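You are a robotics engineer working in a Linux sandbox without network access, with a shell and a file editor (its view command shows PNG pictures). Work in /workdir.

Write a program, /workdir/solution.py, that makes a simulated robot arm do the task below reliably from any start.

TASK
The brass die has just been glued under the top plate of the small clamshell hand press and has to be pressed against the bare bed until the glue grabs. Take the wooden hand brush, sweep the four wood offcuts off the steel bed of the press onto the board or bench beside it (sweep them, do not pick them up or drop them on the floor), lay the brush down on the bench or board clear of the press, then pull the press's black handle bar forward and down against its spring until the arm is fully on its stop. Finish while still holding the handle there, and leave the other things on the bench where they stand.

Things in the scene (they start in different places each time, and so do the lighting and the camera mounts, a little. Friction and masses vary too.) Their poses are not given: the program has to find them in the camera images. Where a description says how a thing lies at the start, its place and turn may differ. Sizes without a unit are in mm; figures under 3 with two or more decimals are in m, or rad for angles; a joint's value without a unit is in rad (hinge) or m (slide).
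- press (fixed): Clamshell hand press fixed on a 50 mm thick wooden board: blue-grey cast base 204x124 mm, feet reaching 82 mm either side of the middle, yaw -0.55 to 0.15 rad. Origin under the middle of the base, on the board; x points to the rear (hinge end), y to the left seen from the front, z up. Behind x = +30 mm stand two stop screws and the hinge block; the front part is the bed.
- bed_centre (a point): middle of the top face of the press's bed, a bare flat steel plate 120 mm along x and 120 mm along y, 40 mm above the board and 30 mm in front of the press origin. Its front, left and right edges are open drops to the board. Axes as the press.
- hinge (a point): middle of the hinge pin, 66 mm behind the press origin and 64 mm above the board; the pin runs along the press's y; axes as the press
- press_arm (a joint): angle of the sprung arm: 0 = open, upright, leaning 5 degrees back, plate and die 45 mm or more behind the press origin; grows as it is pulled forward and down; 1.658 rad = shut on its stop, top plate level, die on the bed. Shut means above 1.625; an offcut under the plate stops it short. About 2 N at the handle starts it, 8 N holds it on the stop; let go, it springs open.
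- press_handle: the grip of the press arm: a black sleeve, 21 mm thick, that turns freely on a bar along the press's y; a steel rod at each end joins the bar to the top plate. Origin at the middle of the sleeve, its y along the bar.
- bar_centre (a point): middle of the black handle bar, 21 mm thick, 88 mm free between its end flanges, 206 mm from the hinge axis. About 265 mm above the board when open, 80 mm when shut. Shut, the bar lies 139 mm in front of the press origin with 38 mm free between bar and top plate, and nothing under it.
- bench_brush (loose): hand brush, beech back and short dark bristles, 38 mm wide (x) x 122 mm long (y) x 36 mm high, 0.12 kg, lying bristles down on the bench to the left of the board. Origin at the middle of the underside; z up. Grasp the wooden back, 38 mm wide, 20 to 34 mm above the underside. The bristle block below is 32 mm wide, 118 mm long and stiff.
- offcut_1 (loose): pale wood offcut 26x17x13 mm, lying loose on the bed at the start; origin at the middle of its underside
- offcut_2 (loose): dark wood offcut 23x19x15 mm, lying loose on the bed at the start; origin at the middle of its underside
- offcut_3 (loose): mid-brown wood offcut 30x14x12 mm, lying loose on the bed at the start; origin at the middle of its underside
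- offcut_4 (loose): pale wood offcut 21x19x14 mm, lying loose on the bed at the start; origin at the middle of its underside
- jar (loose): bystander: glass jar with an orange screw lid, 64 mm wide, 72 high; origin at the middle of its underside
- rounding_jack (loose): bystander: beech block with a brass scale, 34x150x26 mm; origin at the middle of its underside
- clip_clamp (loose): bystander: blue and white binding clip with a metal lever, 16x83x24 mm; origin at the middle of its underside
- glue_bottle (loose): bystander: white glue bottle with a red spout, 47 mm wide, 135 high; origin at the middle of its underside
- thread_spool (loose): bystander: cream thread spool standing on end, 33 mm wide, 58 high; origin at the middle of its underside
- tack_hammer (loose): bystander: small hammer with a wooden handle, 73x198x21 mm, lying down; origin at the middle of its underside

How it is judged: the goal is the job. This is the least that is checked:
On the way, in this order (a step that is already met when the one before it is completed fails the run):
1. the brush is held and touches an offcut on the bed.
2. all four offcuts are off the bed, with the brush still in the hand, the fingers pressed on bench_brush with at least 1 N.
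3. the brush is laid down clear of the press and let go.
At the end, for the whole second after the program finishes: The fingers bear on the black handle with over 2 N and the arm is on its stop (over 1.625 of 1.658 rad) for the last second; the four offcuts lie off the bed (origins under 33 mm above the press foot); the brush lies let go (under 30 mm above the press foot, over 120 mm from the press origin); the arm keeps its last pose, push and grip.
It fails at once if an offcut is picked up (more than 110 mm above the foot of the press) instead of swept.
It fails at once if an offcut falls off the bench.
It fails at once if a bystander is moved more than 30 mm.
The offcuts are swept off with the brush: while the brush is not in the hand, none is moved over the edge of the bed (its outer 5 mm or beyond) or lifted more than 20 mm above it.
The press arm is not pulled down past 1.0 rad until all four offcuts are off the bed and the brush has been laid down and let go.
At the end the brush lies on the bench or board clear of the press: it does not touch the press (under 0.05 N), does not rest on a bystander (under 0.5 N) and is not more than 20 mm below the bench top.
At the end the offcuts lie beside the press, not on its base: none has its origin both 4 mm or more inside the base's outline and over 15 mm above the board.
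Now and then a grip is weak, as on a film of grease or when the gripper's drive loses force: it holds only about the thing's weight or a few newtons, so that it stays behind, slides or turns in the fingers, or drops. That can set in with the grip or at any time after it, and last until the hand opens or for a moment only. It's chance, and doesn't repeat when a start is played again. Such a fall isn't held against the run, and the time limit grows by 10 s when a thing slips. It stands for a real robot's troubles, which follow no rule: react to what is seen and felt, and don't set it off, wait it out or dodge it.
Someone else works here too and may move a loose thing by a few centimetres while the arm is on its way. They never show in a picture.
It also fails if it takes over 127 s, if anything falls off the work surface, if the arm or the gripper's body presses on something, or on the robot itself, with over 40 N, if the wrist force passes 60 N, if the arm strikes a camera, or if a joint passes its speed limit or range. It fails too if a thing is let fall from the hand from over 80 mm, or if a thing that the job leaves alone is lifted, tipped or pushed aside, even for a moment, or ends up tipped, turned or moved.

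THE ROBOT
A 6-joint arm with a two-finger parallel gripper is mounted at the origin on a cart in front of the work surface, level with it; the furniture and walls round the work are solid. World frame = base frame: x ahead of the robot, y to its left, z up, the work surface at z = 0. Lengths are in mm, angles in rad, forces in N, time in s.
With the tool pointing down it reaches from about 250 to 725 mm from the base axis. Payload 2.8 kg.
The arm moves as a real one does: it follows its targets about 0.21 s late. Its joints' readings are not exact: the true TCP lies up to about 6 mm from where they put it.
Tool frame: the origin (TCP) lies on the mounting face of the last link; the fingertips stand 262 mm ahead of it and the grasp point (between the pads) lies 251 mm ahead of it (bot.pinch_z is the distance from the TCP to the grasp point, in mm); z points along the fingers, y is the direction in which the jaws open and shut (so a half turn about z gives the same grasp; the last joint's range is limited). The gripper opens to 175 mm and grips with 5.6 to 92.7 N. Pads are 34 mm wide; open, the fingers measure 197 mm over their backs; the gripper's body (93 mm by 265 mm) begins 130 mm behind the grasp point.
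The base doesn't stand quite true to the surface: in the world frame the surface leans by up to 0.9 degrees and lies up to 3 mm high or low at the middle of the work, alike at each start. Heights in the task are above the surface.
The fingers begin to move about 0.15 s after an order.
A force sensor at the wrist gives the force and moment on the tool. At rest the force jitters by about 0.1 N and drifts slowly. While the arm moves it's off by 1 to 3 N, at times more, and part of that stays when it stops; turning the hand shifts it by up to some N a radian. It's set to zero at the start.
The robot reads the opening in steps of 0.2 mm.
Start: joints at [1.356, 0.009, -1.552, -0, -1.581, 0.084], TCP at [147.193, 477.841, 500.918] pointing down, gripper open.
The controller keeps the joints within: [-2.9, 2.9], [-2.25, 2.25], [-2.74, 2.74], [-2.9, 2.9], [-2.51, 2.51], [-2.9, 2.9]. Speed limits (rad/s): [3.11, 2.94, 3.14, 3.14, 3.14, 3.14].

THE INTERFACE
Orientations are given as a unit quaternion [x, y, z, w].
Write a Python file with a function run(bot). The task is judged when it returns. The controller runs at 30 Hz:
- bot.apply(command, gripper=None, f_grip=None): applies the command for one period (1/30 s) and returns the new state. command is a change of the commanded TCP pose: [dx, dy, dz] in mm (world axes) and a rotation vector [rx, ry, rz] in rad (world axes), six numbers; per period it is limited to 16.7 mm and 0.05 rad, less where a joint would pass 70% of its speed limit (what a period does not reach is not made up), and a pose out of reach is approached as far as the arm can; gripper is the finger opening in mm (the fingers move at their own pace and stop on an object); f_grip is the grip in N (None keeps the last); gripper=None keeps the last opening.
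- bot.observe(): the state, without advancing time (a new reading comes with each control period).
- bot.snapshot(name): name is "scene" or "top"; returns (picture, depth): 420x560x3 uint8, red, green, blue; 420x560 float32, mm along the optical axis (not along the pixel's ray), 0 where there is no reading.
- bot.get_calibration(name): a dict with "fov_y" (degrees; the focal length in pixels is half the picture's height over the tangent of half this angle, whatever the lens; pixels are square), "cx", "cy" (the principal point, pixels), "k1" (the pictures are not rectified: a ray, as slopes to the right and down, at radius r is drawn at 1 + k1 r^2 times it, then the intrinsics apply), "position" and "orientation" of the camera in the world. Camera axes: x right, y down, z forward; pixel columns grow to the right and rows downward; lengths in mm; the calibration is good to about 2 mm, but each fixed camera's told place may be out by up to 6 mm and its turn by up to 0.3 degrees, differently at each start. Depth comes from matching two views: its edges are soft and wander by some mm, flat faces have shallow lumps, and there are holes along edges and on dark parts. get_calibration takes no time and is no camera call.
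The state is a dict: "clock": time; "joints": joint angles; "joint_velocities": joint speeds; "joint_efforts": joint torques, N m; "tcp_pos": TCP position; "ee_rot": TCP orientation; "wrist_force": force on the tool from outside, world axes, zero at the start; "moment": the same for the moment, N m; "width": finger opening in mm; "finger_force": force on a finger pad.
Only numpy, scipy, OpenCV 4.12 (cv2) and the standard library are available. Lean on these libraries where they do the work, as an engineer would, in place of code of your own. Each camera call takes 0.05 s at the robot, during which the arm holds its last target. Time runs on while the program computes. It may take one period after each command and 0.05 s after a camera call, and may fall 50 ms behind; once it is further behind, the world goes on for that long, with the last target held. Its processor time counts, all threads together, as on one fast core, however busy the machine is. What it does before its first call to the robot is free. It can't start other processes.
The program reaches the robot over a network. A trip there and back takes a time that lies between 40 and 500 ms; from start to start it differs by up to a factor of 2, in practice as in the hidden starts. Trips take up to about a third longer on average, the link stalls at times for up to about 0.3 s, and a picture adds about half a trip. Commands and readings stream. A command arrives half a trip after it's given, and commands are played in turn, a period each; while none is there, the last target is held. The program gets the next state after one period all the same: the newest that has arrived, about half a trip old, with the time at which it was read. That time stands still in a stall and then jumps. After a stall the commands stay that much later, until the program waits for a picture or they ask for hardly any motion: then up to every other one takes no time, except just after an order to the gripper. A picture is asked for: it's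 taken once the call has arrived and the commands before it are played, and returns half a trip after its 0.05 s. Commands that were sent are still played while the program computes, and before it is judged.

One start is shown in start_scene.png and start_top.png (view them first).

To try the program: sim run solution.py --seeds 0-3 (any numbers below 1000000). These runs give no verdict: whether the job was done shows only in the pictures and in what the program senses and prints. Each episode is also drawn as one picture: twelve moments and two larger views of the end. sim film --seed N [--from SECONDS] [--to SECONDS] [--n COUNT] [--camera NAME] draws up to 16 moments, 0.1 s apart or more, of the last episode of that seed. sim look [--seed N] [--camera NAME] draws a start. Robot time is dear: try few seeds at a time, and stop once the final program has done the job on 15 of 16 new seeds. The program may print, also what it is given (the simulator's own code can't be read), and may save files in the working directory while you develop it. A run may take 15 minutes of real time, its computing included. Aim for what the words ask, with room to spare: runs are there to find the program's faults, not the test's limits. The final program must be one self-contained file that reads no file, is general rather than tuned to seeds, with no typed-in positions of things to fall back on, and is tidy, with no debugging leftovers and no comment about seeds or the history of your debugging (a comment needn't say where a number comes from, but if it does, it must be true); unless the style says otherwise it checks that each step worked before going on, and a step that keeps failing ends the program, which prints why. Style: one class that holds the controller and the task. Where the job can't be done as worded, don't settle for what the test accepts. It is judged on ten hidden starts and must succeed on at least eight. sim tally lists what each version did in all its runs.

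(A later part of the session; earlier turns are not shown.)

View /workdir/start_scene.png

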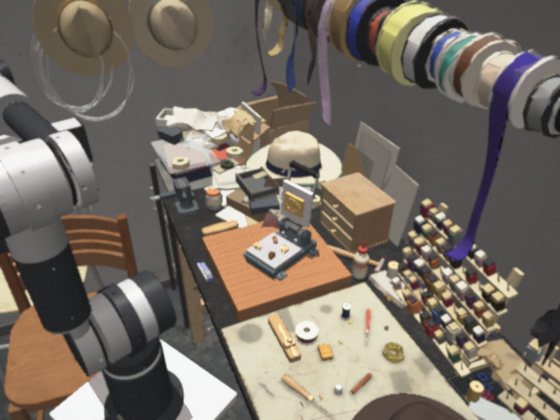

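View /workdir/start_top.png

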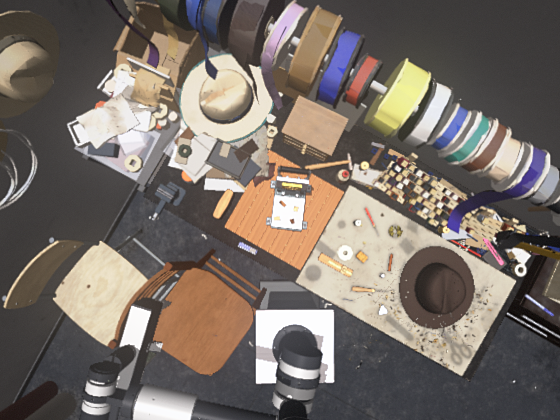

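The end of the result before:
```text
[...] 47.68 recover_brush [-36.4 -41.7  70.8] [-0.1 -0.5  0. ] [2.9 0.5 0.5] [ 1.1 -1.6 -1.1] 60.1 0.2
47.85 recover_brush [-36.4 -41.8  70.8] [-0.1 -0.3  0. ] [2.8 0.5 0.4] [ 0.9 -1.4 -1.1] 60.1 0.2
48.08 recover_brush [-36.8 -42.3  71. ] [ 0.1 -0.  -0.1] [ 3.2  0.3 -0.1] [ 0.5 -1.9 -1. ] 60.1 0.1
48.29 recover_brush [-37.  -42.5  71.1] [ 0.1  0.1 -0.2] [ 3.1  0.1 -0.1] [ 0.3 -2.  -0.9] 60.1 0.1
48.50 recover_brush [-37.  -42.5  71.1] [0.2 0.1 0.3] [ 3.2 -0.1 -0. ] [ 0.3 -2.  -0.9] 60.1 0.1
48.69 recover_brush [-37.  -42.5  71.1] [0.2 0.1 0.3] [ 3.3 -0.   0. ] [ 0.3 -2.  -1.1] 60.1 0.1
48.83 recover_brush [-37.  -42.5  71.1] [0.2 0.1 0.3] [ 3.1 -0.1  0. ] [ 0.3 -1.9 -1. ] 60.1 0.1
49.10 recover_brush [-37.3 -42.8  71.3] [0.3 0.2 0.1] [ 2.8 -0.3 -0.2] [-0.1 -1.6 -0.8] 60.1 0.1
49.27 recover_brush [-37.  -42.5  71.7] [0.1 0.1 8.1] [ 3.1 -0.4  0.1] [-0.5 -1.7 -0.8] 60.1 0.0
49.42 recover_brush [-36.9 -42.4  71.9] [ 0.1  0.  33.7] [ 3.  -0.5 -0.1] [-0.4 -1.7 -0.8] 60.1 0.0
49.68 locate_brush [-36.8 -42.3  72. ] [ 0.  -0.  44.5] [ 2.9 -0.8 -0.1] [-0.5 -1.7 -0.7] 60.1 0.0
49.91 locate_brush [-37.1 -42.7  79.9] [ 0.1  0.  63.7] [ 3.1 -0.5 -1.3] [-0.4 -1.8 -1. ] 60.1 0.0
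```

```bash
cd /workdir; cat -n solution.py | sed -n 1,480p
```

```bash
cd /workdir; cat -n solution.py | sed -n '481,1100p'
```

```bash
cd /workdir; cat harness.txt inject.txt ed.py; sim tally; ls
```

```text
     1	"""Sweep the offcuts off the bed of a hand press, lay the brush down and pull the press shut.
     2	
     3	Both cameras find the press, and three light fingertip touches tie it to the arm's own readings.
     4	From then on all is in the press frame: x to the hinge, y to the left, z up from the board; mm, N, s.
     5	"""
     6	from types import SimpleNamespace
     7	
     8	import cv2
     9	import numpy as np
    10	from scipy import ndimage, optimize, spatial
    11	from scipy.spatial.transform import Rotation
    12	
    13	RATE = 30.0
    14	UP = np.array([0.0, 0.0, 1.0])
    15	
    16	# The press.
    17	BENCH_Z = -50.0
    18	BED_X, BED_HALF, BED_Z = -30.0, 60.0, 40.0
    19	BASE_HALF = np.array([96.0, 62.0])                           # to the base's front and side faces
    20	UPRIGHT_X, UPRIGHT_HALF, UPRIGHT_REAR = 45.0, 65.0, 115.0    # room taken by the open arm
    21	HINGE = np.array([66.0, 0.0, 64.0])
    22	BAR_RADIUS, BAR_THICK = 206.0, 21.0
    23	BAR_SHUT = np.arcsin((80.0 - HINGE[2]) / BAR_RADIUS)         # the bar's elevation over the hinge
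    24	BAR_OPEN = BAR_SHUT + 1.658
    25	
    26	# The brush.
    27	BRUSH_LENGTH, BRUSH_WIDTH, BRUSH_HEIGHT, BRISTLE_WIDTH = 122.0, 38.0, 36.0, 32.0
    28	BRUSH_GRASP = 26.0                                           # grasp point above the underside
    29	
    30	# The hand.
    31	TIP, FINGER_THICK, PAD_HALF = 11.0, 11.0, 17.0               # TIP: fingertips beyond the grasp point
    32	BODY_HALF, BODY_ABOVE = np.array([46.5, 132.5]), 130.0
    33	REACH = 725.0
    34	
    35	# How the job is done.
    36	BRUSH_GRIP, HANDLE_GRIP = 22.0, 35.0
    37	FIRM = 0.85                                                  # a grip below this share of its force is weak
    38	CARRY_Z = BED_Z + 28.0 + BRUSH_GRASP                         # the brush clears the offcuts
    39	HIGH_Z = 185.0                                               # the hand's body clears the open arm
    40	SWEEP_GAP = 2.5                                              # between bristles and bed
    41	RUN_UP = BED_HALF + BRISTLE_WIDTH / 2 + 6                    # a stroke from here starts beside the bed
    42	RELEASE_OPENING, HANDLE_OPENING = BRUSH_WIDTH + 18, 50.0
    43	STOP_PUSH = (6.0, 24.0)                                      # least and most, beyond what the spring takes
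    44	TOUCH_FORCE, FORCE_LIMIT = 5.0, 45.0
    45	
    46	
    47	def turn(angle):
    48	    """Matrix of a turn in the plane."""
    49	    return np.array([[np.cos(angle), -np.sin(angle)], [np.sin(angle), np.cos(angle)]])
    50	
    51	
    52	def grid(centre, half, cell):
    53	    """Points of a plane grid, shaped (along x, along y, 2)."""
    54	    axes = [c + cell * np.arange(-(h // cell), h // cell + 1)
    55	            for c, h in zip(centre, np.broadcast_to(half, 2))]
    56	    return np.stack(np.meshgrid(*axes, indexing="ij"), -1)
    57	
    58	
    59	def box_distance(points, centre, half):
    60	    """Signed distance of plane points from a box along the axes, negative inside."""
    61	    excess = np.abs(points - centre) - half
    62	    return np.linalg.norm(np.maximum(excess, 0), axis=-1) + np.minimum(excess.max(-1), 0)
    63	
    64	
    65	def largest_blob(mask):
    66	    labels, count = ndimage.label(mask)
    67	    return labels == np.bincount(labels[mask]).argmax() if count else mask
    68	
    69	
    70	def best_match(xy, layers, yaws, half):
    71	    """Slide and turn templates over fields on the grid xy; returns the best (x, y, yaw).
    72	
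    73	    layers: pairs of a field and a template, which maps points in the thing's frame to weights.
    74	    """
    75	    offsets = grid((0, 0), half, xy[1, 0, 0] - xy[0, 0, 0])
    76	    scores = np.array([
    77	        sum(cv2.filter2D(field.astype(np.float32), -1, template(offsets @ turn(yaw)).astype(np.float32),
    78	                         borderType=cv2.BORDER_CONSTANT) for field, template in layers)
    79	        for yaw in yaws])
    80	    k, i, j = np.unravel_index(scores.argmax(), scores.shape)
    81	    return np.r_[xy[i, j], yaws[k]]
    82	
    83	
    84	def values_at(xy, field, points, pose):
    85	    """Values of a field on the grid xy at points given in a frame with the pose (x, y, yaw)."""
    86	    index = (points @ turn(pose[2]).T + pose[:2] - xy[0, 0]) / (xy[1, 0, 0] - xy[0, 0, 0])
    87	    return ndimage.map_coordinates(field, index.T, order=1)
    88	
    89	
    90	def refine(score, guess):
    91	    """The (x, y, yaw) near guess with the highest score."""
    92	    simplex = guess + np.vstack([np.zeros(3), np.diag([2.0, 2.0, 0.03])])
    93	    return optimize.minimize(lambda pose: -score(pose), guess, method="Nelder-Mead",
    94	                             options={"initial_simplex": simplex, "xatol": 0.02, "fatol": np.inf}).x
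    95	
    96	
    97	def hand_attitude(yaw=0.0, tilt=0.0):
    98	    """Fingers down, pads along yaw, then leaning by tilt so that the fingers point to the rear."""
    99	    return Rotation.from_euler("xzy", [np.pi, yaw, -tilt])
   100	
   101	
   102	# The hand leans so that it reaches the open handle, and takes the bar a little beyond its grasp point.
   103	HANDLE_ATTITUDE = hand_attitude(np.pi / 2, 0.44)
   104	HANDLE_PIVOT = HINGE + 5.0 * HANDLE_ATTITUDE.apply(UP)
   105	
   106	
   107	class PressJob:
   108	    """The controller and the task. A step that goes wrong raises RuntimeError."""
   109	
   110	    def __init__(self, bot):
   111	        self.bot = bot
   112	        self.state = bot.observe()
   113	        self.cameras = {name: self.make_camera(name) for name in ("top", "scene")}
   114	        # The working frame is the world until the press has been found.
   115	        self.origin, self.axes = np.zeros(3), Rotation.identity()
   116	        self.tcp = self.tcp_rot = None                               # commanded pose, in the world
   117	        self.force_zero = np.zeros(3)
   118	        self.board = self.clutter = self.start_views = self.start_point = None
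   119	        self.brush = self.resting_place = None                       # as last seen, and where it is to lie
   120	        self.least_grip = None                                       # watched for while the brush is carried
   121	        self.offcuts, self.bed_clear = None, False                   # None: the bed needs a fresh look
   122	        self.landing_side = 0                                        # of the offcuts, once any are swept
   123	        self.brush_shift, self.brush_drop = 0.0, BRUSH_GRASP         # how it sits in the hand
   124	        self.bar_angle, self.pivot = BAR_OPEN, None                  # the arc that the hand follows
   125	
   126	    # ---------------------------------------------------------------- motion
   127	
   128	    @property
   129	    def target(self):
   130	        """Commanded grasp point."""
   131	        return self.to_frame(self.tcp + self.tcp_rot.apply(self.bot.pinch_z * UP))
   132	
   133	    @property
   134	    def attitude(self):
   135	        """Commanded attitude of the hand."""
   136	        return self.axes.inv() * self.tcp_rot
   137	
   138	    @property
   139	    def heading(self):
   140	        """Commanded yaw of the pads."""
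   141	        along = self.attitude.apply([1, 0, 0])
   142	        return np.arctan2(along[1], along[0])
   143	
   144	    @property
   145	    def position(self):
   146	        """Measured grasp point."""
   147	        fingers = Rotation.from_quat(self.state["ee_rot"]).apply(self.bot.pinch_z * UP)
   148	        return self.to_frame(self.state["tcp_pos"] + fingers)
   149	
   150	    @property
   151	    def force(self):
   152	        return self.axes.inv().apply(self.state["wrist_force"] - self.force_zero)
   153	
   154	    def to_frame(self, world):
   155	        return self.axes.inv().apply(world - self.origin)
   156	
   157	    def take_pose_from_arm(self):
   158	        self.state = self.bot.observe()
   159	        self.tcp = np.array(self.state["tcp_pos"], float)
   160	        self.tcp_rot = Rotation.from_quat(self.state["ee_rot"])
   161	
   162	    def send(self, point, attitude=None, **gripper):
   163	        """Command the grasp point for one period."""
   164	        rot = self.tcp_rot if attitude is None else self.axes * attitude
   165	        tcp = self.origin + self.axes.apply(point) - rot.apply(self.bot.pinch_z * UP)
   166	        command = np.r_[tcp - self.tcp, (rot * self.tcp_rot.inv()).as_rotvec()]
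   167	        self.state = self.bot.apply(command, **gripper)
   168	        self.tcp, self.tcp_rot = tcp, rot
   169	
   170	    def watch(self):
   171	        """Stop on a collision or on the loss of the brush."""
   172	        if np.linalg.norm(self.force) > FORCE_LIMIT:
   173	            self.glide(self.position + 3 * self.force / np.linalg.norm(self.force))
   174	            self.hold(0.8, watch=False)
   175	            raise RuntimeError("the hand ran into something")
   176	        if self.least_grip is not None and not self.grips(BRUSH_WIDTH, 7.0, self.least_grip):
   177	            raise RuntimeError("the grip on the brush gave way")
   178	
   179	    def grips(self, width, tolerance, force):
   180	        return abs(self.state["width"] - width) < tolerance and self.state["finger_force"] > force
   181	
   182	    def glide(self, point):
   183	        """Get the command to a near point as fast as the controller allows."""
   184	        start = self.target
   185	        count = int(np.linalg.norm(point - start) / 12) + 1
   186	        for step in np.linspace(start, point, count + 1)[1:]:
   187	            self.send(step)
   188	
   189	    def hold(self, seconds, watch=True, **gripper):
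   190	        point = self.target
   191	        for _ in range(round(seconds * RATE)):
   192	            self.send(point, **gripper)
   193	            if watch:
   194	                self.watch()
   195	
   196	    def move(self, point, attitude=None, speed=320.0, **gripper):
   197	        """Straight move of the grasp point that starts and ends gently; speed is its peak."""
   198	        start, first = self.target, self.attitude
   199	        path = np.asarray(point, float) - start
   200	        rotvec = np.zeros(3) if attitude is None else (attitude * first.inv()).as_rotvec()
   201	        length = np.linalg.norm(path) + self.bot.pinch_z * np.linalg.norm(rotvec[:2])
   202	        seconds = max(1.5 * length / speed, np.sqrt(length / 200), 1.5 * np.linalg.norm(rotvec) / 1.35)
   203	        for t in np.linspace(0, 1, int(seconds * RATE) + 2)[1:]:
   204	            share = t * t * (3 - 2 * t)
   205	            self.send(start + share * path, Rotation.from_rotvec(share * rotvec) * first, **gripper)
   206	            self.watch()
   207	
   208	    def rise(self, height):
   209	        if self.target[2] < height:
   210	            self.move([*self.target[:2], height])
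   211	
   212	    def settle(self):
   213	        """Wait in free air until the arm has caught up, then zero the force."""
   214	        for _ in range(round(3 * RATE)):
   215	            self.hold(1 / RATE)
   216	            if np.linalg.norm(self.position - self.target) < 1.2:
   217	                break
   218	        else:
   219	            self.take_pose_from_arm()
   220	            raise RuntimeError("the arm did not reach its target")
   221	        readings = []
   222	        for _ in range(5):
   223	            self.hold(1 / RATE)
   224	            readings.append(self.state["wrist_force"])
   225	        self.force_zero = np.mean(readings, 0)
   226	
   227	    def creep(self, direction, travel, lead, force=TOUCH_FORCE):
   228	        """Feel the way along direction; returns the place of a contact, or None if there was none.
   229	
   230	        The command never runs more than lead ahead of the measured hand, which bounds the force
   231	        of the contact however late the readings come.
   232	        """
   233	        start, direction, sent = self.target, np.asarray(direction, float), 0.0
   234	        for _ in range(round((4 + 2 * travel / lead) * RATE)):
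   235	            done = (self.position - start) @ direction
   236	            if -self.force @ direction > force:
   237	                return self.position
   238	            if done > travel - 1:
   239	                return None
   240	            sent = max(sent, min(sent + 2 * lead / RATE, done + lead, travel + 1))
   241	            self.send(start + sent * direction)
   242	            self.watch()
   243	        raise RuntimeError("the hand does not get on")
   244	
   245	    def touch(self, direction, travel, lead, back):
   246	        """Creep to a surface, back off, and return where it was."""
   247	        self.settle()
   248	        contact = self.creep(direction, travel, lead)
   249	        if contact is None:
   250	            raise RuntimeError("felt nothing where a surface should be")
   251	        self.glide(contact - back * np.asarray(direction))
   252	        return contact
   253	
   254	    def open_fingers(self, opening):
   255	        for _ in range(round(2 * RATE)):
   256	            self.hold(1 / RATE, gripper=opening)
   257	            if self.state["width"] > opening - 2:
   258	                return
   259	        raise RuntimeError("the fingers do not open")
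   260	
   261	    def close_fingers(self, width, grip):
   262	        """Close on a thing of the given width; returns whether it is firmly held."""
   263	        self.hold(0.2)
   264	        firm = 0
   265	        for _ in range(round(1.6 * RATE)):
   266	            self.hold(1 / RATE, gripper=0, f_grip=grip)
   267	            firm = firm + 1 if self.grips(width, 4.0, FIRM * grip) else 0
   268	            if firm >= 6 or self.state["width"] < width / 2:
   269	                break
   270	        return firm >= 6
   271	
   272	    # ---------------------------------------------------------------- pictures
   273	
   274	    def make_camera(self, name):
   275	        told = self.bot.get_calibration(name)
   276	        focal = 210 / np.tan(np.radians(told["fov_y"]) / 2)
   277	        matrix = np.array([[focal, 0, told["cx"]], [0, focal, told["cy"]], [0, 0, 1]])
   278	        pixels = np.dstack(np.meshgrid(np.arange(560.0), np.arange(420.0))).reshape(-1, 1, 2)
   279	        slopes = cv2.undistortPoints(pixels, matrix, np.array([told["k1"], 0, 0, 0]))
   280	        return SimpleNamespace(
   281	            focal=focal, centre=matrix[:2, 2], k1=told["k1"],
   282	            bench_shift=np.zeros(2),
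   283	            rays=np.dstack([slopes.reshape(420, 560, 2), np.ones((420, 560))]),
   284	            position=np.array(told["position"], float),
   285	            axes=Rotation.from_quat(told["orientation"]).as_matrix())
   286	
   287	    def look(self, name):
   288	        """A picture with the place in the working frame of each pixel; depth holes take the nearest reading."""
   289	        camera = self.cameras[name]
   290	        picture, depth = self.bot.snapshot(name)
   291	        nearest = ndimage.distance_transform_edt(depth <= 0, return_distances=False, return_indices=True)
   292	        points = camera.position + (camera.rays * depth[tuple(nearest)][..., None]) @ camera.axes.T
   293	        colour = picture.astype(np.float32)
   294	        return SimpleNamespace(camera=camera, colour=colour, points=points, height=points[..., 2],
   295	                               warmth=(colour[..., 0] - colour[..., 2]) / (colour[..., 0] + 40))
   296	
   297	    def look_twice(self):
   298	        """Views from both cameras, with the arm at rest in free air; the force is zeroed meanwhile."""
   299	        self.hold(0.3)
   300	        views = [self.look(name) for name in self.cameras]
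   301	        self.hold(1 / RATE)
   302	        self.force_zero = np.array(self.state["wrist_force"], float)
   303	        return views
   304	
   305	    @staticmethod
   306	    def sample(view, image, xy, z):
   307	        """The values that an image of a view has at the places xy, z."""
   308	        camera = view.camera
   309	        local = (np.dstack([xy, np.broadcast_to(z, xy.shape[:2])]) - camera.position) @ camera.axes
   310	        slopes = local[..., :2] / local[..., 2:]
   311	        pixels = camera.centre + camera.focal * slopes * (1 + camera.k1 * (slopes ** 2).sum(-1, keepdims=True))
   312	        return cv2.remap(image.astype(np.float32), pixels.astype(np.float32), None, cv2.INTER_LINEAR)
   313	
   314	    @staticmethod
   315	    def height_map(view, xy):
   316	        """Heights of the surfaces seen at the places xy, NaN where none is seen."""
   317	        low, high = xy.reshape(-1, 2).min(0) - 10, xy.reshape(-1, 2).max(0) + 10
   318	        points = view.points[((view.points[..., :2] > low) & (view.points[..., :2] < high)).all(-1)]
   319	        points = points[points[:, 2] < 400]
   320	        _, nearest = spatial.cKDTree(points[:, :2]).query(xy, distance_upper_bound=7.0)
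   321	        return np.append(points[:, 2], np.nan)[nearest]
   322	
   323	    # ---------------------------------------------------------------- finding things
   324	
   325	    @staticmethod
   326	    def find_board(view):
   327	        """Pixels of the wooden board, and its plane as (slope x, slope y, height at the origin)."""
   328	        wood = (np.abs(view.height + BENCH_Z) < 20) & (view.warmth > 0.2)
   329	        wood &= np.linalg.norm(view.points[..., :2], axis=-1) < REACH + 150
   330	        board = largest_blob(ndimage.binary_opening(ndimage.binary_closing(wood), iterations=2)) & wood
   331	        points = view.points[ndimage.binary_erosion(ndimage.binary_closing(board), iterations=3) & wood]
   332	        if len(points) < 500:
   333	            raise RuntimeError("the board is not in sight")
   334	        terms = np.c_[points[:, :2], np.ones(len(points))]
   335	        plane = optimize.least_squares(lambda p: terms @ p - points[:, 2], [0, 0, -BENCH_Z],
   336	                                       jac=lambda p: terms.copy(), loss="cauchy", f_scale=4.0).x
   337	        return board, plane
   338	
   339	    @staticmethod
   340	    def fit_board(view, board):
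   341	        """The rectangle along which the board's top drops to the bench."""
   342	        high = view.height > BENCH_Z / 2 + 3
   343	        edge = view.points[high & ~ndimage.binary_erosion(high) & ndimage.binary_dilation(board, iterations=3), :2]
   344	        centre, size, degrees = cv2.minAreaRect(view.points[board, :2].astype(np.float32))
   345	        fit = optimize.least_squares(lambda p: box_distance((edge - p[:2]) @ turn(p[4]), 0, p[2:4]) + 2,
   346	                                     np.r_[centre, np.array(size) / 2, np.radians(degrees)],
   347	                                     loss="cauchy", f_scale=3.0, x_scale="jac").x
   348	        return SimpleNamespace(centre=fit[:2], half=fit[2:4], axes=turn(fit[4]))
   349	
   350	    def find_press(self, view, board, plane):
   351	        """Rough (x, y, yaw) of the press in the world, from its heights over the board."""
   352	        xy = grid(view.points[board][:, :2].mean(0), 260, 4)
   353	        height = self.height_map(view, xy) - xy @ plane[:2] - plane[2]
   354	        return best_match(xy, [
   355	            (np.abs(height - BED_Z) < 14, lambda p: box_distance(p, (BED_X - 5, 0), BED_HALF) < 0),
   356	            (height < 15, lambda p: (np.abs(box_distance(p, 0, BASE_HALF) - 14) < 10) & (p[..., 0] < 30)),
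   357	            (height > 130, lambda p: box_distance(p, (78, 0), (32, BED_HALF)) < 0),
   358	        ], np.arange(-1.2, 0.8, 0.05), 150)
   359	
   360	    def fit_bed(self, view, plane, guess):
   361	        """Exact (x, y, yaw) of the press in the world, from the edges of its bright bed."""
   362	        xy = grid(guess[:2], 150, 1.5)
   363	        white = self.sample(view, np.log(view.colour.min(-1) + 30), xy, xy @ plane[:2] + plane[2] + BED_Z)
   364	        along = np.linspace(-55, 55, 30)
   365	        inner, outer = (np.vstack([np.c_[np.full(30, half), along] @ turn(k * np.pi / 2) for k in range(4)])
   366	                        + [BED_X, 0] for half in (BED_HALF - 3, BED_HALF + 3))
   367	
   368	        def score(pose, enough):
   369	            """Contrast counts only up to enough, so that offcuts and shadows cannot outvote the edges."""
   370	            return np.tanh((values_at(xy, white, inner, pose) - values_at(xy, white, outer, pose)) / enough).sum()
   371	
   372	        near = [np.r_[place, guess[2] + yaw] for place in grid(guess[:2], 18, 3).reshape(-1, 2)
   373	                for yaw in (-0.05, 0, 0.05)]
   374	        return refine(lambda pose: score(pose, 0.6), max(near, key=lambda pose: score(pose, 0.12)))
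   375	
   376	    def survey(self):
   377	        """Find the press and make it the working frame, of the arm and of each camera."""
   378	        views = [self.look(name) for name in self.cameras]
   379	        boards, planes = zip(*map(self.find_board, views))
   380	        rough = self.find_press(views[0], boards[0], planes[0])
   381	        poses = np.array([self.fit_bed(view, plane, rough) for view, plane in zip(views, planes)])
   382	        if np.linalg.norm(poses[0, :2] - poses[1, :2]) > 28 or abs(poses[0, 2] - poses[1, 2]) > 0.07:
   383	            raise RuntimeError("the cameras disagree about the press")
   384	        yaw = poses[:, 2].mean()
   385	
   386	        def axes_on(plane):
   387	            return Rotation.align_vectors([[-plane[0], -plane[1], 1], [np.cos(yaw), np.sin(yaw), 0]],
   388	                                          [UP, [1, 0, 0]], weights=[np.inf, 1])[0]
   389	
   390	        origins = []
   391	        for view, plane, pose in zip(views, planes, poses):
   392	            axes = axes_on(plane).as_matrix()
   393	            bed = pose[:2] + turn(pose[2]) @ [BED_X, 0]
   394	            origins.append(np.r_[bed, plane @ [*bed, 1] + BED_Z] - axes @ [BED_X, 0, BED_Z])
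   395	            view.camera.position = (view.camera.position - origins[-1]) @ axes
   396	            view.camera.axes = axes.T @ view.camera.axes
   397	            view.points[:] = (view.points - origins[-1]) @ axes
   398	        self.origin, self.axes = np.mean(origins, 0), axes_on(np.mean(planes, 0))
   399	        self.origin[2] = (2 * self.origin[2] - BENCH_Z) / 3      # the board's thickness is a third witness
   400	        self.start_views = views
   401	        self.take_pose_from_arm()
   402	        self.start_point = self.target
   403	        self.board = self.fit_board(views[0], boards[0])
   404	        points = views[0].points.reshape(-1, 3)
   405	        gap = box_distance(points[:, :2], (15, 0), BASE_HALF + [15, 0])
   406	        self.clutter = points[(points[:, 2] > BED_Z - 5) & (points[:, 2] < 200) & (gap > 16) & (gap < 420)]
   407	
   408	    def board_distance(self, xy):
   409	        return box_distance((xy - self.board.centre) @ self.board.axes, 0, self.board.half)
   410	
   411	    def bare_share(self, centre, half):
   412	        """How much of a box was bare board at the start."""
   413	        return (np.abs(self.height_map(self.start_views[0], grid(centre, half, 4))) < 9).mean()
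   414	
   415	    def roomier_side(self):
   416	        """The side of the bed with more bare board: +1 for left, -1 for right."""
   417	        left, right = (self.bare_share((BED_X - 5, y), (70, 35)) for y in (125, -125))
   418	        return 1 if left > right + 0.15 else -1
   419	
   420	    def find_brush(self, views, near, radius, level):
   421	        """Look round near for the brush with its underside at level; what is hidden does not count."""
   422	        xy = grid(near, radius + 80, 2.5)
   423	        top = level + BRUSH_HEIGHT
   424	        evidence = np.zeros(xy.shape[:2], np.float32)
   425	        for view in views:
   426	            warm = view.warmth > 0.17
   427	            wood = ndimage.binary_dilation(warm & (np.abs(view.height - top + 3) < 17)) \
   428	                * np.clip((view.warmth - 0.12) / 0.13, 0, 1)
   429	            hidden = view.height > np.where(warm, top + 14, top - 8)
   430	            place, z = xy + view.camera.bench_shift * (level < -10), top - 7
   431	            slope = (view.camera.position[:2] - place) / (view.camera.position[2] - z)
   432	            in_sight = (z > 0) | (self.board_distance(place - slope * z) > 4)
   433	            in_sight &= (z > BED_Z) | (box_distance(place + slope * (BED_Z + 7 - z), 0, BASE_HALF) > 10)
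   434	            evidence += in_sight * self.sample(view, (2 * wood - 1) * ~hidden, place, z)
   435	        evidence = cv2.GaussianBlur(evidence, (0, 0), 1.0)
   436	        half = np.array([BRUSH_LENGTH, BRUSH_WIDTH]) / 2
   437	
   438	        def template(points):
   439	            return np.interp(box_distance(points, 0, half), [-12, 0, 10, 20], [1, 0.1, -0.5, 0])
   440	
   441	        local = grid((0, 0), half + 20, 1.9).reshape(-1, 2)
   442	        rough = best_match(xy, [(evidence + 0.5, template)], np.arange(0, np.pi, 0.13), 85)
   443	        weights = template(local)
   444	        pose = refine(lambda pose: weights @ values_at(xy, evidence, local, pose), rough)
   445	        seen = evidence[box_distance((xy - pose[:2]) @ turn(pose[2]), 0, half) < -2]
   446	        return SimpleNamespace(xy=pose[:2], yaw=(pose[2] + np.pi / 2) % np.pi - np.pi / 2, level=level,
   447	                               score=(seen > 0.3).mean() - (seen < -0.3).mean())
   448	
   449	    def spot_brush(self):
   450	        """Find the brush left of the board, and note how far the slanting view is off out there."""
   451	        above, slanting = self.start_views
   452	        brush = self.find_brush([above], self.board.centre + [-30, self.board.half.max() + 110], 200, BENCH_Z)
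   453	        if brush.score < 0.5:
   454	            raise RuntimeError("the brush is not in sight")
   455	        other = self.find_brush([slanting], brush.xy, 20, BENCH_Z)
   456	        if other.score > 0.95:
   457	            slanting.camera.bench_shift = other.xy - brush.xy
   458	        self.brush = brush
   459	        self.choose_resting_place(above, brush)
   460	        if self.resting_place is None:
   461	            raise RuntimeError("there is no room to lay the brush down")
   462	
   463	    def find_offcuts(self, views):
   464	        """Points of the wood that lies on the bed or on the base's rim."""
   465	        xy = grid((BED_X + 3, 0), (BED_HALF + 2, BED_HALF - 2), 2)
   466	        wood, clear = [], []
   467	        for view in views:
   468	            hidden = ndimage.binary_dilation(view.height > BED_Z + 30)
   469	            clear.append(self.sample(view, hidden, xy, BED_Z + 4) < 0.5)
   470	            warmth = self.sample(view, view.warmth, xy, BED_Z + 4)
   471	            wood.append(warmth > (np.median(warmth[clear[-1]]) if clear[-1].any() else 0) + 0.13)
   472	        if (clear[0] | clear[1]).mean() < 0.95:
   473	            raise RuntimeError("the bed is hidden")
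   474	        found = ndimage.binary_opening(np.where(clear[0], wood[0], wood[1] & clear[1]), np.ones((3, 3)))
   475	        return xy[found]
   476	
   477	    def choose_resting_place(self, view, brush=None):
   478	        """Pick the most open piece of bare bench left of the board; where brush lies counts as bare."""
   479	        xy = grid(brush.xy if brush else self.resting_place, 200, 4)
   480	        height = np.nan_to_num(self.height_map(view, xy), nan=1000.0)
```

```text
   481	        flat = np.abs(ndimage.median_filter(height, 5) - BENCH_Z) < 8
   482	        flat &= self.sample(view, view.warmth, xy, BENCH_Z + 8) < 0.2
   483	        if brush:
   484	            flat |= box_distance((xy - brush.xy) @ turn(brush.yaw), 0, (BRUSH_LENGTH / 2, BRUSH_WIDTH / 2)) < 14
   485	        flat &= self.board_distance(xy) > 0
   486	        cost = -ndimage.distance_transform_edt(np.pad(flat, 1), sampling=4)[1:-1, 1:-1]
   487	        offsets = grid((0, 0), 64, 4)
   488	        footprint = (box_distance(offsets, 0, (BRUSH_LENGTH / 2, BRUSH_WIDTH / 2)) <= 0) \
   489	            | (box_distance(offsets, 0, (PAD_HALF, 42)) <= 0)
   490	        clearance = -cv2.dilate(cost.astype(np.float32), footprint.astype(np.uint8))
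   491	        world = self.origin[:2] + xy @ self.axes.as_matrix()[:2, :2].T
   492	        clearance[(np.linalg.norm(world, axis=-1) > REACH - 10) | (np.linalg.norm(xy, axis=-1) < 170)] = 0
   493	        clearance[(xy[..., 1] < 0) | ((xy[..., 0] > BED_X) & (xy[..., 1] < 225))] = 0
   494	        print("resting clearance", clearance.max())
   495	        if clearance.max() > 6:
   496	            self.resting_place = xy[np.unravel_index(clearance.argmax(), clearance.shape)]
   497	
   498	    # ---------------------------------------------------------------- feeling for the press
   499	
   500	    def feel_press(self):
   501	        """Touch the board and the side and front of the base, and shift the working frame to suit."""
   502	        side = self.roomier_side()
   503	        flank, front = side * (BASE_HALF[1] + FINGER_THICK), -(BASE_HALF[0] + PAD_HALF)
   504	        beside, height = side * 116, 18 + TIP                        # clear of the feet and above them
   505	        self.rise(HIGH_Z)
   506	        self.move([BED_X, beside, HIGH_Z], hand_attitude(), 420, gripper=0, f_grip=30)
   507	        self.move([BED_X, beside, TIP + 9])
   508	        self.shift_frame(2, self.touch(-UP, 24, 3.1, 5)[2] - TIP)
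   509	        self.move([BED_X, beside, height])
   510	        self.move([BED_X, flank + side * 15, height])
   511	        self.shift_frame(1, self.touch([0, -side, 0], 32, 4.5, 8)[1] - flank)
   512	        self.move([BED_X, flank + side * 28, height])
   513	        self.move([front - 22, flank + side * 28, height])
   514	        self.move([front - 15, side * 25, height])
   515	        self.shift_frame(0, self.touch([1, 0, 0], 32, 4.5, 8)[0] - front)
   516	
   517	    def shift_frame(self, axis, distance):
   518	        print(f"touch moves the press by {distance:+.1f} mm along {'xyz'[axis]}")
   519	        self.origin = self.origin + self.axes.apply(distance * np.eye(3)[axis])
   520	
   521	    # ---------------------------------------------------------------- the brush
   522	
   523	    def upright_gap(self, xy, yaw):
   524	        """Gap between the hand's body and the open arm of the press."""
   525	        body = xy + grid((0, 0), BODY_HALF + 2, 4) @ turn(yaw).T
   526	        half = ((UPRIGHT_REAR - UPRIGHT_X) / 2, UPRIGHT_HALF)
   527	        return box_distance(body, (UPRIGHT_X + half[0], 0), half).min()
   528	
   529	    def clutter_gap(self, xy, yaw, opening=BRUSH_WIDTH):
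   530	        """Gap between the fingers, with the brush in them, and what stands as high as the bed."""
   531	        local = self.clutter[:, :2] - xy
   532	        local = local[np.abs(local).max(1) < 110] @ turn(yaw)
   533	        brush = box_distance(local, (self.brush_shift, 0), (BRUSH_LENGTH / 2, BRUSH_WIDTH / 2))
   534	        fingers = box_distance(local, 0, (PAD_HALF, opening / 2 + FINGER_THICK))
   535	        return np.minimum(brush, fingers).min(initial=100)
   536	
   537	    def travel(self, xy, yaw, height, opening=None):
   538	        """Go to a place at a height: straight, or round the front of what is in the way, or over it."""
   539	        def gap(pose):
   540	            return min(self.upright_gap(pose[:2], pose[2]),
   541	                       self.clutter_gap(pose[:2], pose[2], opening or BRUSH_WIDTH))
   542	
   543	        def clear(route):
   544	            samples = np.linspace(route[:-1], route[1:], 30 // (len(route) - 1)).reshape(-1, 3)
   545	            return all(gap(pose) >= least for pose in samples)
   546	
   547	        self.rise(height)
   548	        start, end = np.r_[self.target[:2], self.heading], np.r_[xy, yaw]
   549	        least = min(15, gap(start) - 2, gap(end) - 2)
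   550	        swerves = np.outer(range(20, 120, 20), [-1, 0, 0])
   551	        routes = [[start, end]] + [[start, (start + end) / 2 + swerve, end] for swerve in swerves] \
   552	            + [[start, start + swerve, end + swerve, end] for swerve in swerves]
   553	        route = routes[0] if height >= HIGH_Z else next(filter(clear, routes), None)
   554	        if route is None:
   555	            self.travel(xy, yaw, HIGH_Z, opening)
   556	            route = routes[0]
   557	        for x, y, heading in route[1:]:
   558	            self.move([x, y, height], hand_attitude(heading), gripper=opening)
   559	
   560	    def locate_brush(self, near):
   561	        """Take the empty hand out of the way and find the brush round near, on whatever it lies."""
   562	        lookouts = [(np.array([-100.0, -70.0]), CARRY_Z), (self.start_point[:2], HIGH_Z)]
   563	        for place, height in lookouts[0 if near[1] > 135 else 1:]:
   564	            self.travel(place, 0.0, max(height, self.target[2]))
   565	            self.hold(0.2)
   566	            view = self.look("top")
   567	            for level in (BENCH_Z, 0.0, BED_Z):
   568	                seen = self.find_brush([view], near, 150, level)
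   569	                print("found", seen)
   570	                if level == BENCH_Z or seen.score > self.brush.score:
   571	                    self.brush = seen
   572	                if self.brush.score > 0.85:
   573	                    return
   574	        if self.brush.score < 0.3:
   575	            raise RuntimeError("the brush is lost from sight")
   576	
   577	    def plan_grasp(self, brush):
   578	        """Place, yaw and opening with which the fingers pass between the brush and its neighbours,
   579	        and the lean that keeps the hand's body off tall clutter."""
   580	        world = self.origin + self.axes.apply([*brush.xy, 0])
   581	        last_joint = np.arctan2(world[1], world[0]) - self.axes.as_euler("zyx")[0] - brush.yaw
   582	        yaw = brush.yaw + np.pi * (last_joint > 2.4)
   583	        if self.upright_gap(brush.xy, yaw) < 4:
   584	            raise RuntimeError("the brush lies where the hand would hit the press")
   585	        along, across = turn(yaw).T
   586	        away, gaps = np.arange(50.0), []
   587	        for side in (1, -1):
   588	            lane = brush.xy + side * (BRUSH_WIDTH / 2 + away)[:, None, None] * across \
   589	                + np.linspace(-PAD_HALF - 3, PAD_HALF + 3, 9)[:, None] * along
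   590	            blocked = self.height_map(self.start_views[0], lane) > brush.level + BRUSH_HEIGHT + 10
   591	            blocked |= (box_distance(lane, 0, BASE_HALF) < 0) & (brush.level < BED_Z)
   592	            blocked |= (self.board_distance(lane) < 0) & (brush.level < 0)
   593	            free = np.min(away[blocked.any(1)], initial=50)
   594	            gaps.append(np.clip((free - FINGER_THICK) / 2, 3, 16))
   595	        tall = self.clutter[self.clutter[:, 2] > brush.level + BRUSH_GRASP + BODY_ABOVE - 12]
   596	        tall = (tall[:, :2] - brush.xy) @ turn(yaw)
   597	        lean = 0.1 * np.sign(tall[box_distance(tall, 0, BODY_HALF) < 5, 1].sum())
   598	        return brush.xy + across * (gaps[0] - gaps[1]) / 2, yaw, BRUSH_WIDTH + sum(gaps), lean
   599	
   600	    @staticmethod
   601	    def same_place(brush, seen, tolerance):
   602	        along, across = np.abs((seen.xy - brush.xy) @ turn(brush.yaw))
   603	        print("same", along, across, seen.yaw - brush.yaw, seen.score)
   604	        return seen.score > 0.25 and along < 2 * tolerance and across < tolerance \
   605	            and abs(np.sin(seen.yaw - brush.yaw)) < tolerance / 32
   606	
   607	    def hover_over_brush(self):
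   608	        """Hover over the brush until a fresh look finds it where it was expected; returns the opening."""
   609	        confirmed = False
   610	        for _ in range(4):
   611	            brush = self.brush
   612	            place, yaw, opening, lean = self.plan_grasp(brush)
   613	            print("plan", place - brush.xy, yaw, opening, lean)
   614	            hover = max(brush.level + BRUSH_HEIGHT, 0) + 14 + TIP
   615	            self.travel(place, yaw, max(CARRY_Z, hover), opening)
   616	            self.move([*place, hover], Rotation.from_rotvec([*(lean * turn(yaw)[:, 0]), 0]) * hand_attitude(yaw))
   617	            if confirmed or self.same_place(brush, self.find_brush(self.look_twice(), brush.xy, 60, brush.level), 8):
   618	                return opening
   619	            print("the brush seems to have moved")
   620	            self.locate_brush(brush.xy)
   621	            confirmed = self.same_place(brush, self.brush, 4)
   622	        raise RuntimeError("the brush does not stay in one place")
   623	
   624	    def grip_brush(self, grasp, opening):
   625	        """Grip the brush and lift it a little; a grip that gives way on the spot is taken again."""
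   626	        around = self.target[:2]
   627	        for _ in range(3):
   628	            self.move([*around, grasp[2]], speed=100)
   629	            self.move(grasp)
   630	            if self.close_fingers(BRUSH_WIDTH, BRUSH_GRIP):
   631	                self.move(grasp + 6 * UP)
   632	                self.hold(0.4)
   633	                if self.grips(BRUSH_WIDTH, 4.0, FIRM * BRUSH_GRIP):
   634	                    self.least_grip, self.brush_drop = FIRM * BRUSH_GRIP, BRUSH_GRASP
   635	                    return
   636	            if not self.grips(BRUSH_WIDTH, 7.0, 0.1):
   637	                break
   638	            print("the grip on the brush is weak")
   639	            self.move([*around, grasp[2] + 1])
   640	            self.open_fingers(opening)
   641	        raise RuntimeError("the fingers do not hold the brush")
   642	
   643	    def take_brush(self):
   644	        self.brush_shift = 0.0
   645	        opening = self.hover_over_brush()
   646	        self.grip_brush(np.r_[self.brush.xy, self.brush.level + BRUSH_GRASP], opening)
   647	        self.draw_brush_clear()
   648	
   649	    def draw_brush_clear(self):
   650	        """Draw the brush out from under overhanging clutter, as far as it takes to lift it freely."""
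   651	        here, yaw = self.target[:2], self.heading
   652	        outline = grid((0, 0), (BRUSH_LENGTH / 2, BRUSH_WIDTH / 2 + FINGER_THICK), 10) @ turn(yaw).T
   653	
   654	        def merit(place):
   655	            fixtures = np.minimum(box_distance(place + outline, 0, BASE_HALF),
   656	                                  self.board_distance(place + outline) if self.brush.level < 0 else np.inf)
   657	            if fixtures.min() < 8 and np.any(place != here):
   658	                return -np.inf
   659	            return min(self.clutter_gap(place, yaw), 16) - 0.1 * np.linalg.norm(place - here)
   660	
   661	        place = max(grid(here, 40, 10).reshape(-1, 2), key=merit)
   662	        print("draw", place - here, self.clutter_gap(here, yaw))
   663	        self.move([*place, self.target[2]], speed=80)
   664	
   665	    def lower_brush(self, level):
   666	        """Lower the brush to a level; returns the height of the hand at the contact, if one is felt.
   667	
   668	        The hand creeps from where its fingers could land on a brush that has just fallen out,
   669	        and presses hard enough to level a brush that has turned in them.
   670	        """
   671	        self.move([*self.target[:2], min(self.target[2], level + BRUSH_HEIGHT + TIP)], speed=200)
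   672	        contact = self.creep(-UP, max(self.target[2] - level - BRUSH_GRASP, 0) + 8, 4.0, 13.0)
   673	        if contact is None:
   674	            return None
   675	        self.glide(contact + 0.3 * UP)
   676	        return contact[2] - level
   677	
   678	    def release_brush(self):
   679	        self.least_grip = None
   680	        self.open_fingers(RELEASE_OPENING)
   681	
   682	    def regrip_brush(self, level):
   683	        self.release_brush()
   684	        self.grip_brush(np.r_[self.target[:2], level + BRUSH_GRASP], RELEASE_OPENING)
   685	
   686	    def measure_shift(self):
   687	        """See how far along its length the brush sits from the middle of the hand."""
   688	        brush = self.find_brush(self.look_twice(), self.target[:2], 30, self.target[2] - self.brush_drop)
   689	        print(f"brush in hand: score {brush.score:.2f}, shift {brush.xy - self.target[:2]} mm {brush.yaw:.2f}")
   690	        if brush.score > 0.4 and abs(brush.yaw) < 0.25:
   691	            self.brush_shift = brush.xy[0] - self.target[0]
   692	
   693	    def board_spot(self):
   694	        """A place beside the press where the brush can stand, if possible where no offcuts will land."""
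   695	        spot = np.array([BED_X - 10, -self.roomier_side() * 108])
   696	        if self.bare_share(spot, (BRUSH_LENGTH / 2, 12)) < 0.9 or self.clutter_gap(spot, 0.0) < 15:
   697	            spot[1] *= -1
   698	        return spot
   699	
   700	    def gauge_brush(self):
   701	        """Learn how the brush sits in the hand, by sight and by standing it on the board."""
   702	        spot = self.board_spot()
   703	        self.travel(spot, 0.0, CARRY_Z)
   704	        if spot[1] * self.landing_side <= 0:                         # no offcuts lie there
   705	            drop = self.lower_brush(0.0)
   706	            print("drop", drop)
   707	            if drop is None or abs(drop - BRUSH_GRASP) > 7:
   708	                print("the brush has slid in the fingers")
   709	                self.regrip_brush(0.0)
   710	            else:
   711	                self.brush_drop = drop
   712	            self.rise(CARRY_Z)
   713	        self.measure_shift()
   714	
   715	    def plan_stroke(self, offcuts):
   716	        """Start and end of a stroke across the bed, and the side that it goes to.
   717	
   718	        It slants to the rear as far as the offcuts allow, to keep them from the bench's front edge.
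   719	        """
   720	        x = BED_X - 6 - self.brush_shift
   721	        slant = np.clip(BED_X + BED_HALF - 10 - offcuts[:, 0].max(), 0, 35)
   722	        roomier = self.landing_side or self.roomier_side()
   723	        for side in (roomier, -roomier):
   724	            outermost = (-side * offcuts[:, 1]).max() + 8 + BRISTLE_WIDTH / 2
   725	            starts = [(x - slant, -side * y) for y in (max(outermost, RUN_UP), outermost)]
   726	            ends = [(x, side * (BED_HALF + beyond - BRISTLE_WIDTH / 2)) for beyond in (14, 10, 6, 2)]
   727	            starts, ends = ([p for p in places if self.clutter_gap(p, 0.0) > 7] for places in (starts, ends))
   728	            if starts and ends:
   729	                return starts[0], ends[0], side
   730	        raise RuntimeError("there is no room for a stroke")
   731	
   732	    def sweep(self, offcuts):
   733	        """One stroke across the bed; the brush feels its way on to it, in case it has sagged."""
   734	        start, end, side = self.plan_stroke(offcuts)
   735	        print("stroke", start, end)
   736	        height = BED_Z + SWEEP_GAP + self.brush_drop
   737	        self.travel(start, 0.0, CARRY_Z)
   738	        caught = None
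   739	        if -side * start[1] < RUN_UP:
   740	            self.move([*start, height + 14])
   741	            self.settle()
   742	            caught = self.creep(-UP, 14, 3.5)
   743	        if caught is None:
   744	            self.move([*start, height], speed=80)
   745	            self.settle()
   746	            caught = self.creep([0, side, 0], max(-side * start[1] - RUN_UP + 12, 2), 7.0)
   747	        if caught is not None:
   748	            self.move([*start, CARRY_Z])
   749	            raise RuntimeError("the brush caught on the bed")
   750	        self.landing_side, self.offcuts = side, None
   751	        self.move([*end, height], speed=80)
   752	        self.move([end[0], side * 30, height])
   753	        self.rise(CARRY_Z)
   754	        self.move([end[0], -30, CARRY_Z])                            # out of the camera's view of the bench
   755	
   756	    def lay_brush(self):
   757	        """Set the brush on the bench under the hand, let go, and see that it lies there."""
   758	        self.least_grip = 0.1
   759	        print("lay", self.lower_brush(BENCH_Z), self.brush_drop)
   760	        self.release_brush()
   761	        self.rise(HIGH_Z)
   762	        self.brush = self.find_brush(self.look_twice(), self.target[:2], 40, BENCH_Z)
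   763	        print("laid", self.brush)
   764	        if self.brush.score < 0.35:
   765	            raise RuntimeError("the brush is not where it was laid")
   766	
   767	    def clear_bed(self):
   768	        """Take the brush, sweep until the bed is seen to be bare, and lay the brush down."""
   769	        if self.least_grip is None:
   770	            brush = self.brush
   771	            if self.bed_clear and brush.level == BENCH_Z and brush.score > 0.85 and np.hypot(*brush.xy) > 170:
   772	                return                                               # it slipped out while being laid down
   773	            self.offcuts = None
   774	            self.take_brush()
   775	        for _ in range(4):
   776	            if self.offcuts is None:
   777	                self.travel(self.resting_place, 0.0, CARRY_Z)
   778	                offcuts = self.find_offcuts(self.look_twice())
   779	                if not len(offcuts):
   780	                    if not self.landing_side:
   781	                        raise RuntimeError("no offcuts are in sight")
   782	                    self.bed_clear = True
   783	                    return self.lay_brush()
   784	                self.offcuts = offcuts
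   785	            self.gauge_brush()
   786	            self.sweep(self.offcuts)
   787	            self.choose_resting_place(self.look("top"))
   788	        raise RuntimeError("the offcuts do not come off the bed")
   789	
   790	    def still_holding(self):
   791	        """Whether there is anything between the fingers once they have come to rest."""
   792	        for _ in range(4):
   793	            width = self.state["width"]
   794	            self.hold(0.4)
   795	            if abs(self.state["width"] - width) < 1:
   796	                break
   797	        return self.state["width"] > 8 and self.state["finger_force"] > 0.1
   798	
   799	    def recover_brush(self):
   800	        """Set the brush down and grip it afresh if it is still in the hand, else find where it fell."""
   801	        near, self.least_grip = self.position[:2], None
   802	        if self.still_holding():
   803	            spot, level = self.board_spot(), 0.0
   804	            if spot[1] * self.landing_side > 0 or \
   805	                    np.linalg.norm(spot - self.target[:2]) > np.linalg.norm(self.resting_place - self.target[:2]):
   806	                spot, level = self.resting_place, BENCH_Z
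   807	            try:
   808	                self.least_grip = 0.1
   809	                if np.linalg.norm(spot - self.target[:2]) > 5 or abs(self.heading) > 0.05:
   810	                    self.travel(spot, 0.0, CARRY_Z)
   811	                self.lower_brush(level)
   812	                if not self.bed_clear:
   813	                    return self.regrip_brush(level)
   814	                self.release_brush()
   815	            except RuntimeError:
   816	                near, self.least_grip = self.position[:2], None
   817	                if self.still_holding():
   818	                    raise
   819	        self.rise(CARRY_Z + 20)
   820	        self.locate_brush(near)
   821	
   822	    # ---------------------------------------------------------------- the handle
   823	
   824	    @staticmethod
   825	    def radial(angle):
   826	        return np.array([-np.cos(angle), 0, np.sin(angle)])
   827	
   828	    @staticmethod
   829	    def closing(angle):
   830	        return np.array([-np.sin(angle), 0, -np.cos(angle)])
   831	
   832	    def bar_elevation(self):
   833	        reach = self.position - self.pivot
   834	        return np.arctan2(reach[2], -reach[0])
   835	
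   836	    def handle_push(self):
   837	        return -self.force @ self.closing(self.bar_angle)
   838	
   839	    def on_arc(self, angle):
   840	        return self.pivot + BAR_RADIUS * self.radial(angle)
   841	
   842	    def take_handle(self):
   843	        """Bring the open fingers round the bar of the open arm."""
   844	        self.pivot, self.bar_angle = HANDLE_PIVOT, BAR_OPEN - 0.02
   845	        grasp = self.on_arc(self.bar_angle)
   846	        self.move([-70, 0, grasp[2] + 30], HANDLE_ATTITUDE, 420, gripper=HANDLE_OPENING)
   847	        self.move(grasp - 50 * HANDLE_ATTITUDE.apply(UP))
   848	        self.move(grasp, speed=80)
   849	        self.settle()
   850	
   851	    def follow(self, angle):
   852	        """One period on the bar's arc, whose centre yields to the measured path and to side forces."""
   853	        error = self.position - self.pivot + 0.07 * self.force
   854	        out = self.radial(self.bar_elevation())
   855	        self.pivot = self.pivot + 0.08 * (out * (error @ out - BAR_RADIUS) + [0, error[1], 0])
   856	        self.bar_angle = angle
   857	        self.send(self.on_arc(angle))
   858	        self.watch()
   859	        if not self.grips(BAR_THICK, 3.0, FIRM * HANDLE_GRIP):
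   860	            raise RuntimeError("the grip on the handle gave way")
   861	        if np.linalg.norm((self.pivot - HANDLE_PIVOT)[::2]) > 11:
   862	            raise RuntimeError("the handle slides in the fingers")
   863	
   864	    def swing(self, goal):
   865	        """Angles of a gentle swing from the present angle to goal, one for each period."""
   866	        span = goal - self.bar_angle
   867	        t = np.linspace(0, 1, int(RATE * 5.0 * np.sqrt(abs(span))) + 2)
   868	        return self.bar_angle + span * t * t * (3 - 2 * t)
   869	
   870	    def pull_handle(self):
   871	        """Grip the bar, pull it down to the stop and keep a steady push on it."""
   872	        if not self.close_fingers(BAR_THICK, HANDLE_GRIP):
   873	            raise RuntimeError("the fingers do not hold the handle")
   874	        for angle in self.swing(BAR_SHUT + 6 / BAR_RADIUS):
   875	            self.follow(angle)
   876	        for _ in range(15):
   877	            self.follow(self.bar_angle)
   878	        spring = np.clip(self.handle_push(), 6, 11)
   879	        steady = []
   880	        for _ in range(round(15 * RATE)):
   881	            extra = self.handle_push() - spring
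   882	            speed = np.select([extra < 2.5, extra < STOP_PUSH[0] + 2, extra > STOP_PUSH[1] - 2], [2.2, 0.8, -0.8])
   883	            self.follow(self.bar_angle - speed / RATE / BAR_RADIUS)
   884	            if self.bar_elevation() < BAR_SHUT - 14 / BAR_RADIUS:
   885	                raise RuntimeError("the stop was not felt")
   886	            steady = steady + [self.position] if STOP_PUSH[0] < extra < STOP_PUSH[1] else []
   887	            if len(steady) >= 30 and np.linalg.norm(steady[-1] - steady[-20]) < 0.3:
   888	                break
   889	        else:
   890	            raise RuntimeError("the push on the stop does not hold")
   891	        short = self.position[2] - HANDLE_PIVOT[2] - BAR_RADIUS * np.sin(BAR_SHUT)
   892	        if short > 7:
   893	            raise RuntimeError("something stops the arm short")
   894	        print(f"the arm is on its stop, held with {self.handle_push():.0f} N", spring, short, self.pivot - HANDLE_PIVOT, self.force)
   895	
   896	    def recover_handle(self):
   897	        """Loosen the fingers and return to the true arc: the spring lays the bar back between them.
   898	
   899	        If the bar is no longer there, or is found stuck, go back to the open position for it.
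   900	        """
   901	        self.hold(0.2, watch=False, gripper=BAR_THICK + 16, f_grip=HANDLE_GRIP)
   902	        self.pivot = HANDLE_PIVOT
   903	        self.bar_angle = np.clip(self.bar_elevation(), BAR_SHUT + 0.15, BAR_OPEN - 0.02)
   904	        self.move(self.on_arc(self.bar_angle), speed=40)
   905	        self.hold(0.7)
   906	        if self.handle_push() < 1.5 or self.state["width"] > BAR_THICK + 20:
   907	            for angle in self.swing(BAR_OPEN - 0.3):
   908	                self.send(self.on_arc(angle))
   909	                self.watch()
   910	            self.move(self.target - 60 * HANDLE_ATTITUDE.apply(UP), speed=100, gripper=HANDLE_OPENING)
   911	            self.take_handle()
   912	
   913	    # ---------------------------------------------------------------- the job
   914	
   915	    def attempt(self, step, tries, recover=None):
   916	        """Run a step, recovering and trying again when it goes wrong."""
   917	        for count in range(tries):
   918	            try:
   919	                if count and recover:
   920	                    recover()
   921	                return step()
   922	            except RuntimeError as reason:
   923	                print(f"{step.__name__}: {reason}")
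   924	                failure = reason
   925	        raise RuntimeError(f"{step.__name__} failed {tries} times, last because {failure}")
   926	
   927	    def run(self):
   928	        self.attempt(self.survey, 3)
   929	        self.spot_brush()
   930	        self.attempt(self.feel_press, 2)
   931	        self.locate_brush(self.brush.xy)
   932	        self.attempt(self.clear_bed, 6, self.recover_brush)
   933	        self.attempt(self.take_handle, 2)
   934	        self.attempt(self.pull_handle, 5, self.recover_handle)
   935	
   936	
   937	def run(bot):
   938	    try:
   939	        PressJob(bot).run()
   940	    except RuntimeError as reason:
   941	        print("stopped:", reason)
```

```text


import pickle as _pk, time as _tm, builtins as _b
_run = run
class _Bot:
    def __init__(s, b): s.b=b; s.pinch_z=b.pinch_z; s.log=[]; s.pics=[]; s.job=None; s.tag=''
    def observe(s): return s.b.observe()
    def get_calibration(s,n): return s.b.get_calibration(n)
    def snapshot(s,n):
        r=s.b.snapshot(n); s.pics.append((n,s.b.observe()['clock'],s.tag,r)); return r
    def apply(s,c,**k):
        st=s.b.apply(c,**k); s.log.append((s.tag,s.job.tcp.copy(),st)); return st
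def run(bot):
    np.set_printoptions(precision=2,suppress=True,linewidth=200)
    cal={n+'_cal':bot.get_calibration(n) for n in('top','scene')}
    B=_Bot(bot); s0=bot.observe()
    globals()['print']=lambda *a:_b.print('%5.1f'%bot.observe()['clock'],*a)
    def wrap(n):
        f=getattr(PressJob,n)
        def g(self,*a,**k):
            B.job=self; old=B.tag; B.tag=n; marks.append('%s %.0f'%(n,bot.observe()['clock']))
            try: return f(self,*a,**k)
            finally: B.tag=old
        g.__name__=n; setattr(PressJob,n,g)
    marks=[]
    for n in 'survey feel_press locate_brush take_brush gauge_brush sweep lay_brush pull_handle take_handle recover_brush recover_handle'.split():
        if hasattr(PressJob,n): wrap(n)
    try: _run(B)
    finally:
        _b.print(marks)
        try:
            for i in range(45): B.apply(np.zeros(6))
            st=B.log[-1][2]; print('END',B.job.force,st['width'],st['finger_force'])
            for n in('top','scene'): B.snapshot(n)
        except BaseException: pass
        name='data/run_%d.pkl'%abs(cal['scene_cal']['position'][0]*100); _b.print(name)
        _pk.dump(dict(s=s0,log=B.log,pics=B.pics,origin=B.job.origin,axes=B.job.axes.as_quat(),**cal),open(name,'wb'))

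_ap=_Bot.apply
def _apply(s,c,**k):
    j=s.job; key=int(abs(s.b.get_calibration('scene')['position'][0]*100)); d=s.__dict__.setdefault('inj',{})
    p=j.position; t=j.state['clock']
    def once(n,cond):
        if n not in d and cond: d[n]=t; print('INJECT',n,p)
        return n in d and t<d[n]+(0.45 if 'handle' in n else 3 if 'sweep' in n else 0.45)
    if key==35614:
        if once('mid-sweep',s.tag=='sweep' and j.landing_side and abs(p[1])<45 and p[2]<80): k['gripper']=60
        elif 'mid-sweep' in d and t<d['mid-sweep']+0.6: k['gripper']=0
        if once('handle wide',s.tag=='pull_handle' and p[2]<200): k['gripper']=170
    if key==36302:
        if once('board drop',s.tag=='sweep' and p[2]>85): k['gripper']=60
        elif 'board drop' in d and t<d['board drop']+0.6: k['gripper']=0
        if once('handle weak',s.tag=='pull_handle' and p[2]<82): k['f_grip']=5.6
    return _ap(s,c,**k)
_Bot.apply=_apply
s=open('solution.py').read()
def r(a,b):
    global s
    assert s.count(a)==1,a
    s=s.replace(a,b)
def between(a,b,new):
    global s
    i=s.index(a); j=s.index(b,i) if b else len(s)
    s=s[:i]+new+s[j:]
def save(): open('solution.py','w').write(s)
version 1, cap.py: 6 runs, on seeds 0-5; peak wrist force 0 N, highest fall 0 mm, largest shift of a thing to be left alone 0 mm
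version 2, exp.py: 1 runs, on seeds 4; peak wrist force 44 N, highest fall 0 mm, largest shift of a thing to be left alone 0 mm
version 3, dev.py: 1 runs, on seeds 0; peak wrist force 30 N, highest fall 11 mm, largest shift of a thing to be left alone 0 mm
version 4, dev.py: 4 runs, on seeds 4,14,20,25; peak wrist force 31 N, highest fall 16 mm, largest shift of a thing to be left alone 0 mm
version 5, dev.py: 3 runs, on seeds 4,8,14; peak wrist force 26 N, highest fall 58 mm, largest shift of a thing to be left alone 0 mm
version 6, dev.py: 4 runs, on seeds 3,11,17,28; peak wrist force 60 N, highest fall 16 mm, largest shift of a thing to be left alone 0 mm
version 7, cap.py: 2 runs, on seeds 17,28; peak wrist force 0 N, highest fall 0 mm, largest shift of a thing to be left alone 0 mm
version 8, dev.py: 4 runs, on seeds 17,23,26,28; peak wrist force 31 N, highest fall 16 mm, largest shift of a thing to be left alone 0 mm
version 9, dev.py: 4 runs, on seeds 1-2,5,23; peak wrist force 32 N, highest fall 37 mm, largest shift of a thing to be left alone 0 mm
version 10, inj.py: 2 runs, on seeds 0,5; peak wrist force 30 N, highest fall 49 mm, largest shift of a thing to be left alone 0 mm
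version 11, inj.py: 2 runs, on seeds 0,5; peak wrist force 73 N, highest fall 49 mm, largest shift of a thing to be left alone 0 mm
The program as it stands hasn't run.
cap.py
data
dev.py
dump.py
ed.py
exp.py
harness.txt
inj.py
inject.txt
kin.py
lib.py
looks.txt
off.py
off2.py
off3.py
off4.py
off5.py
pics
show.py
solution.py
start_scene.png
start_top.png
v1.py
v2.py
v3.py
v4.py
v5.py
v6.py
v7.py
```

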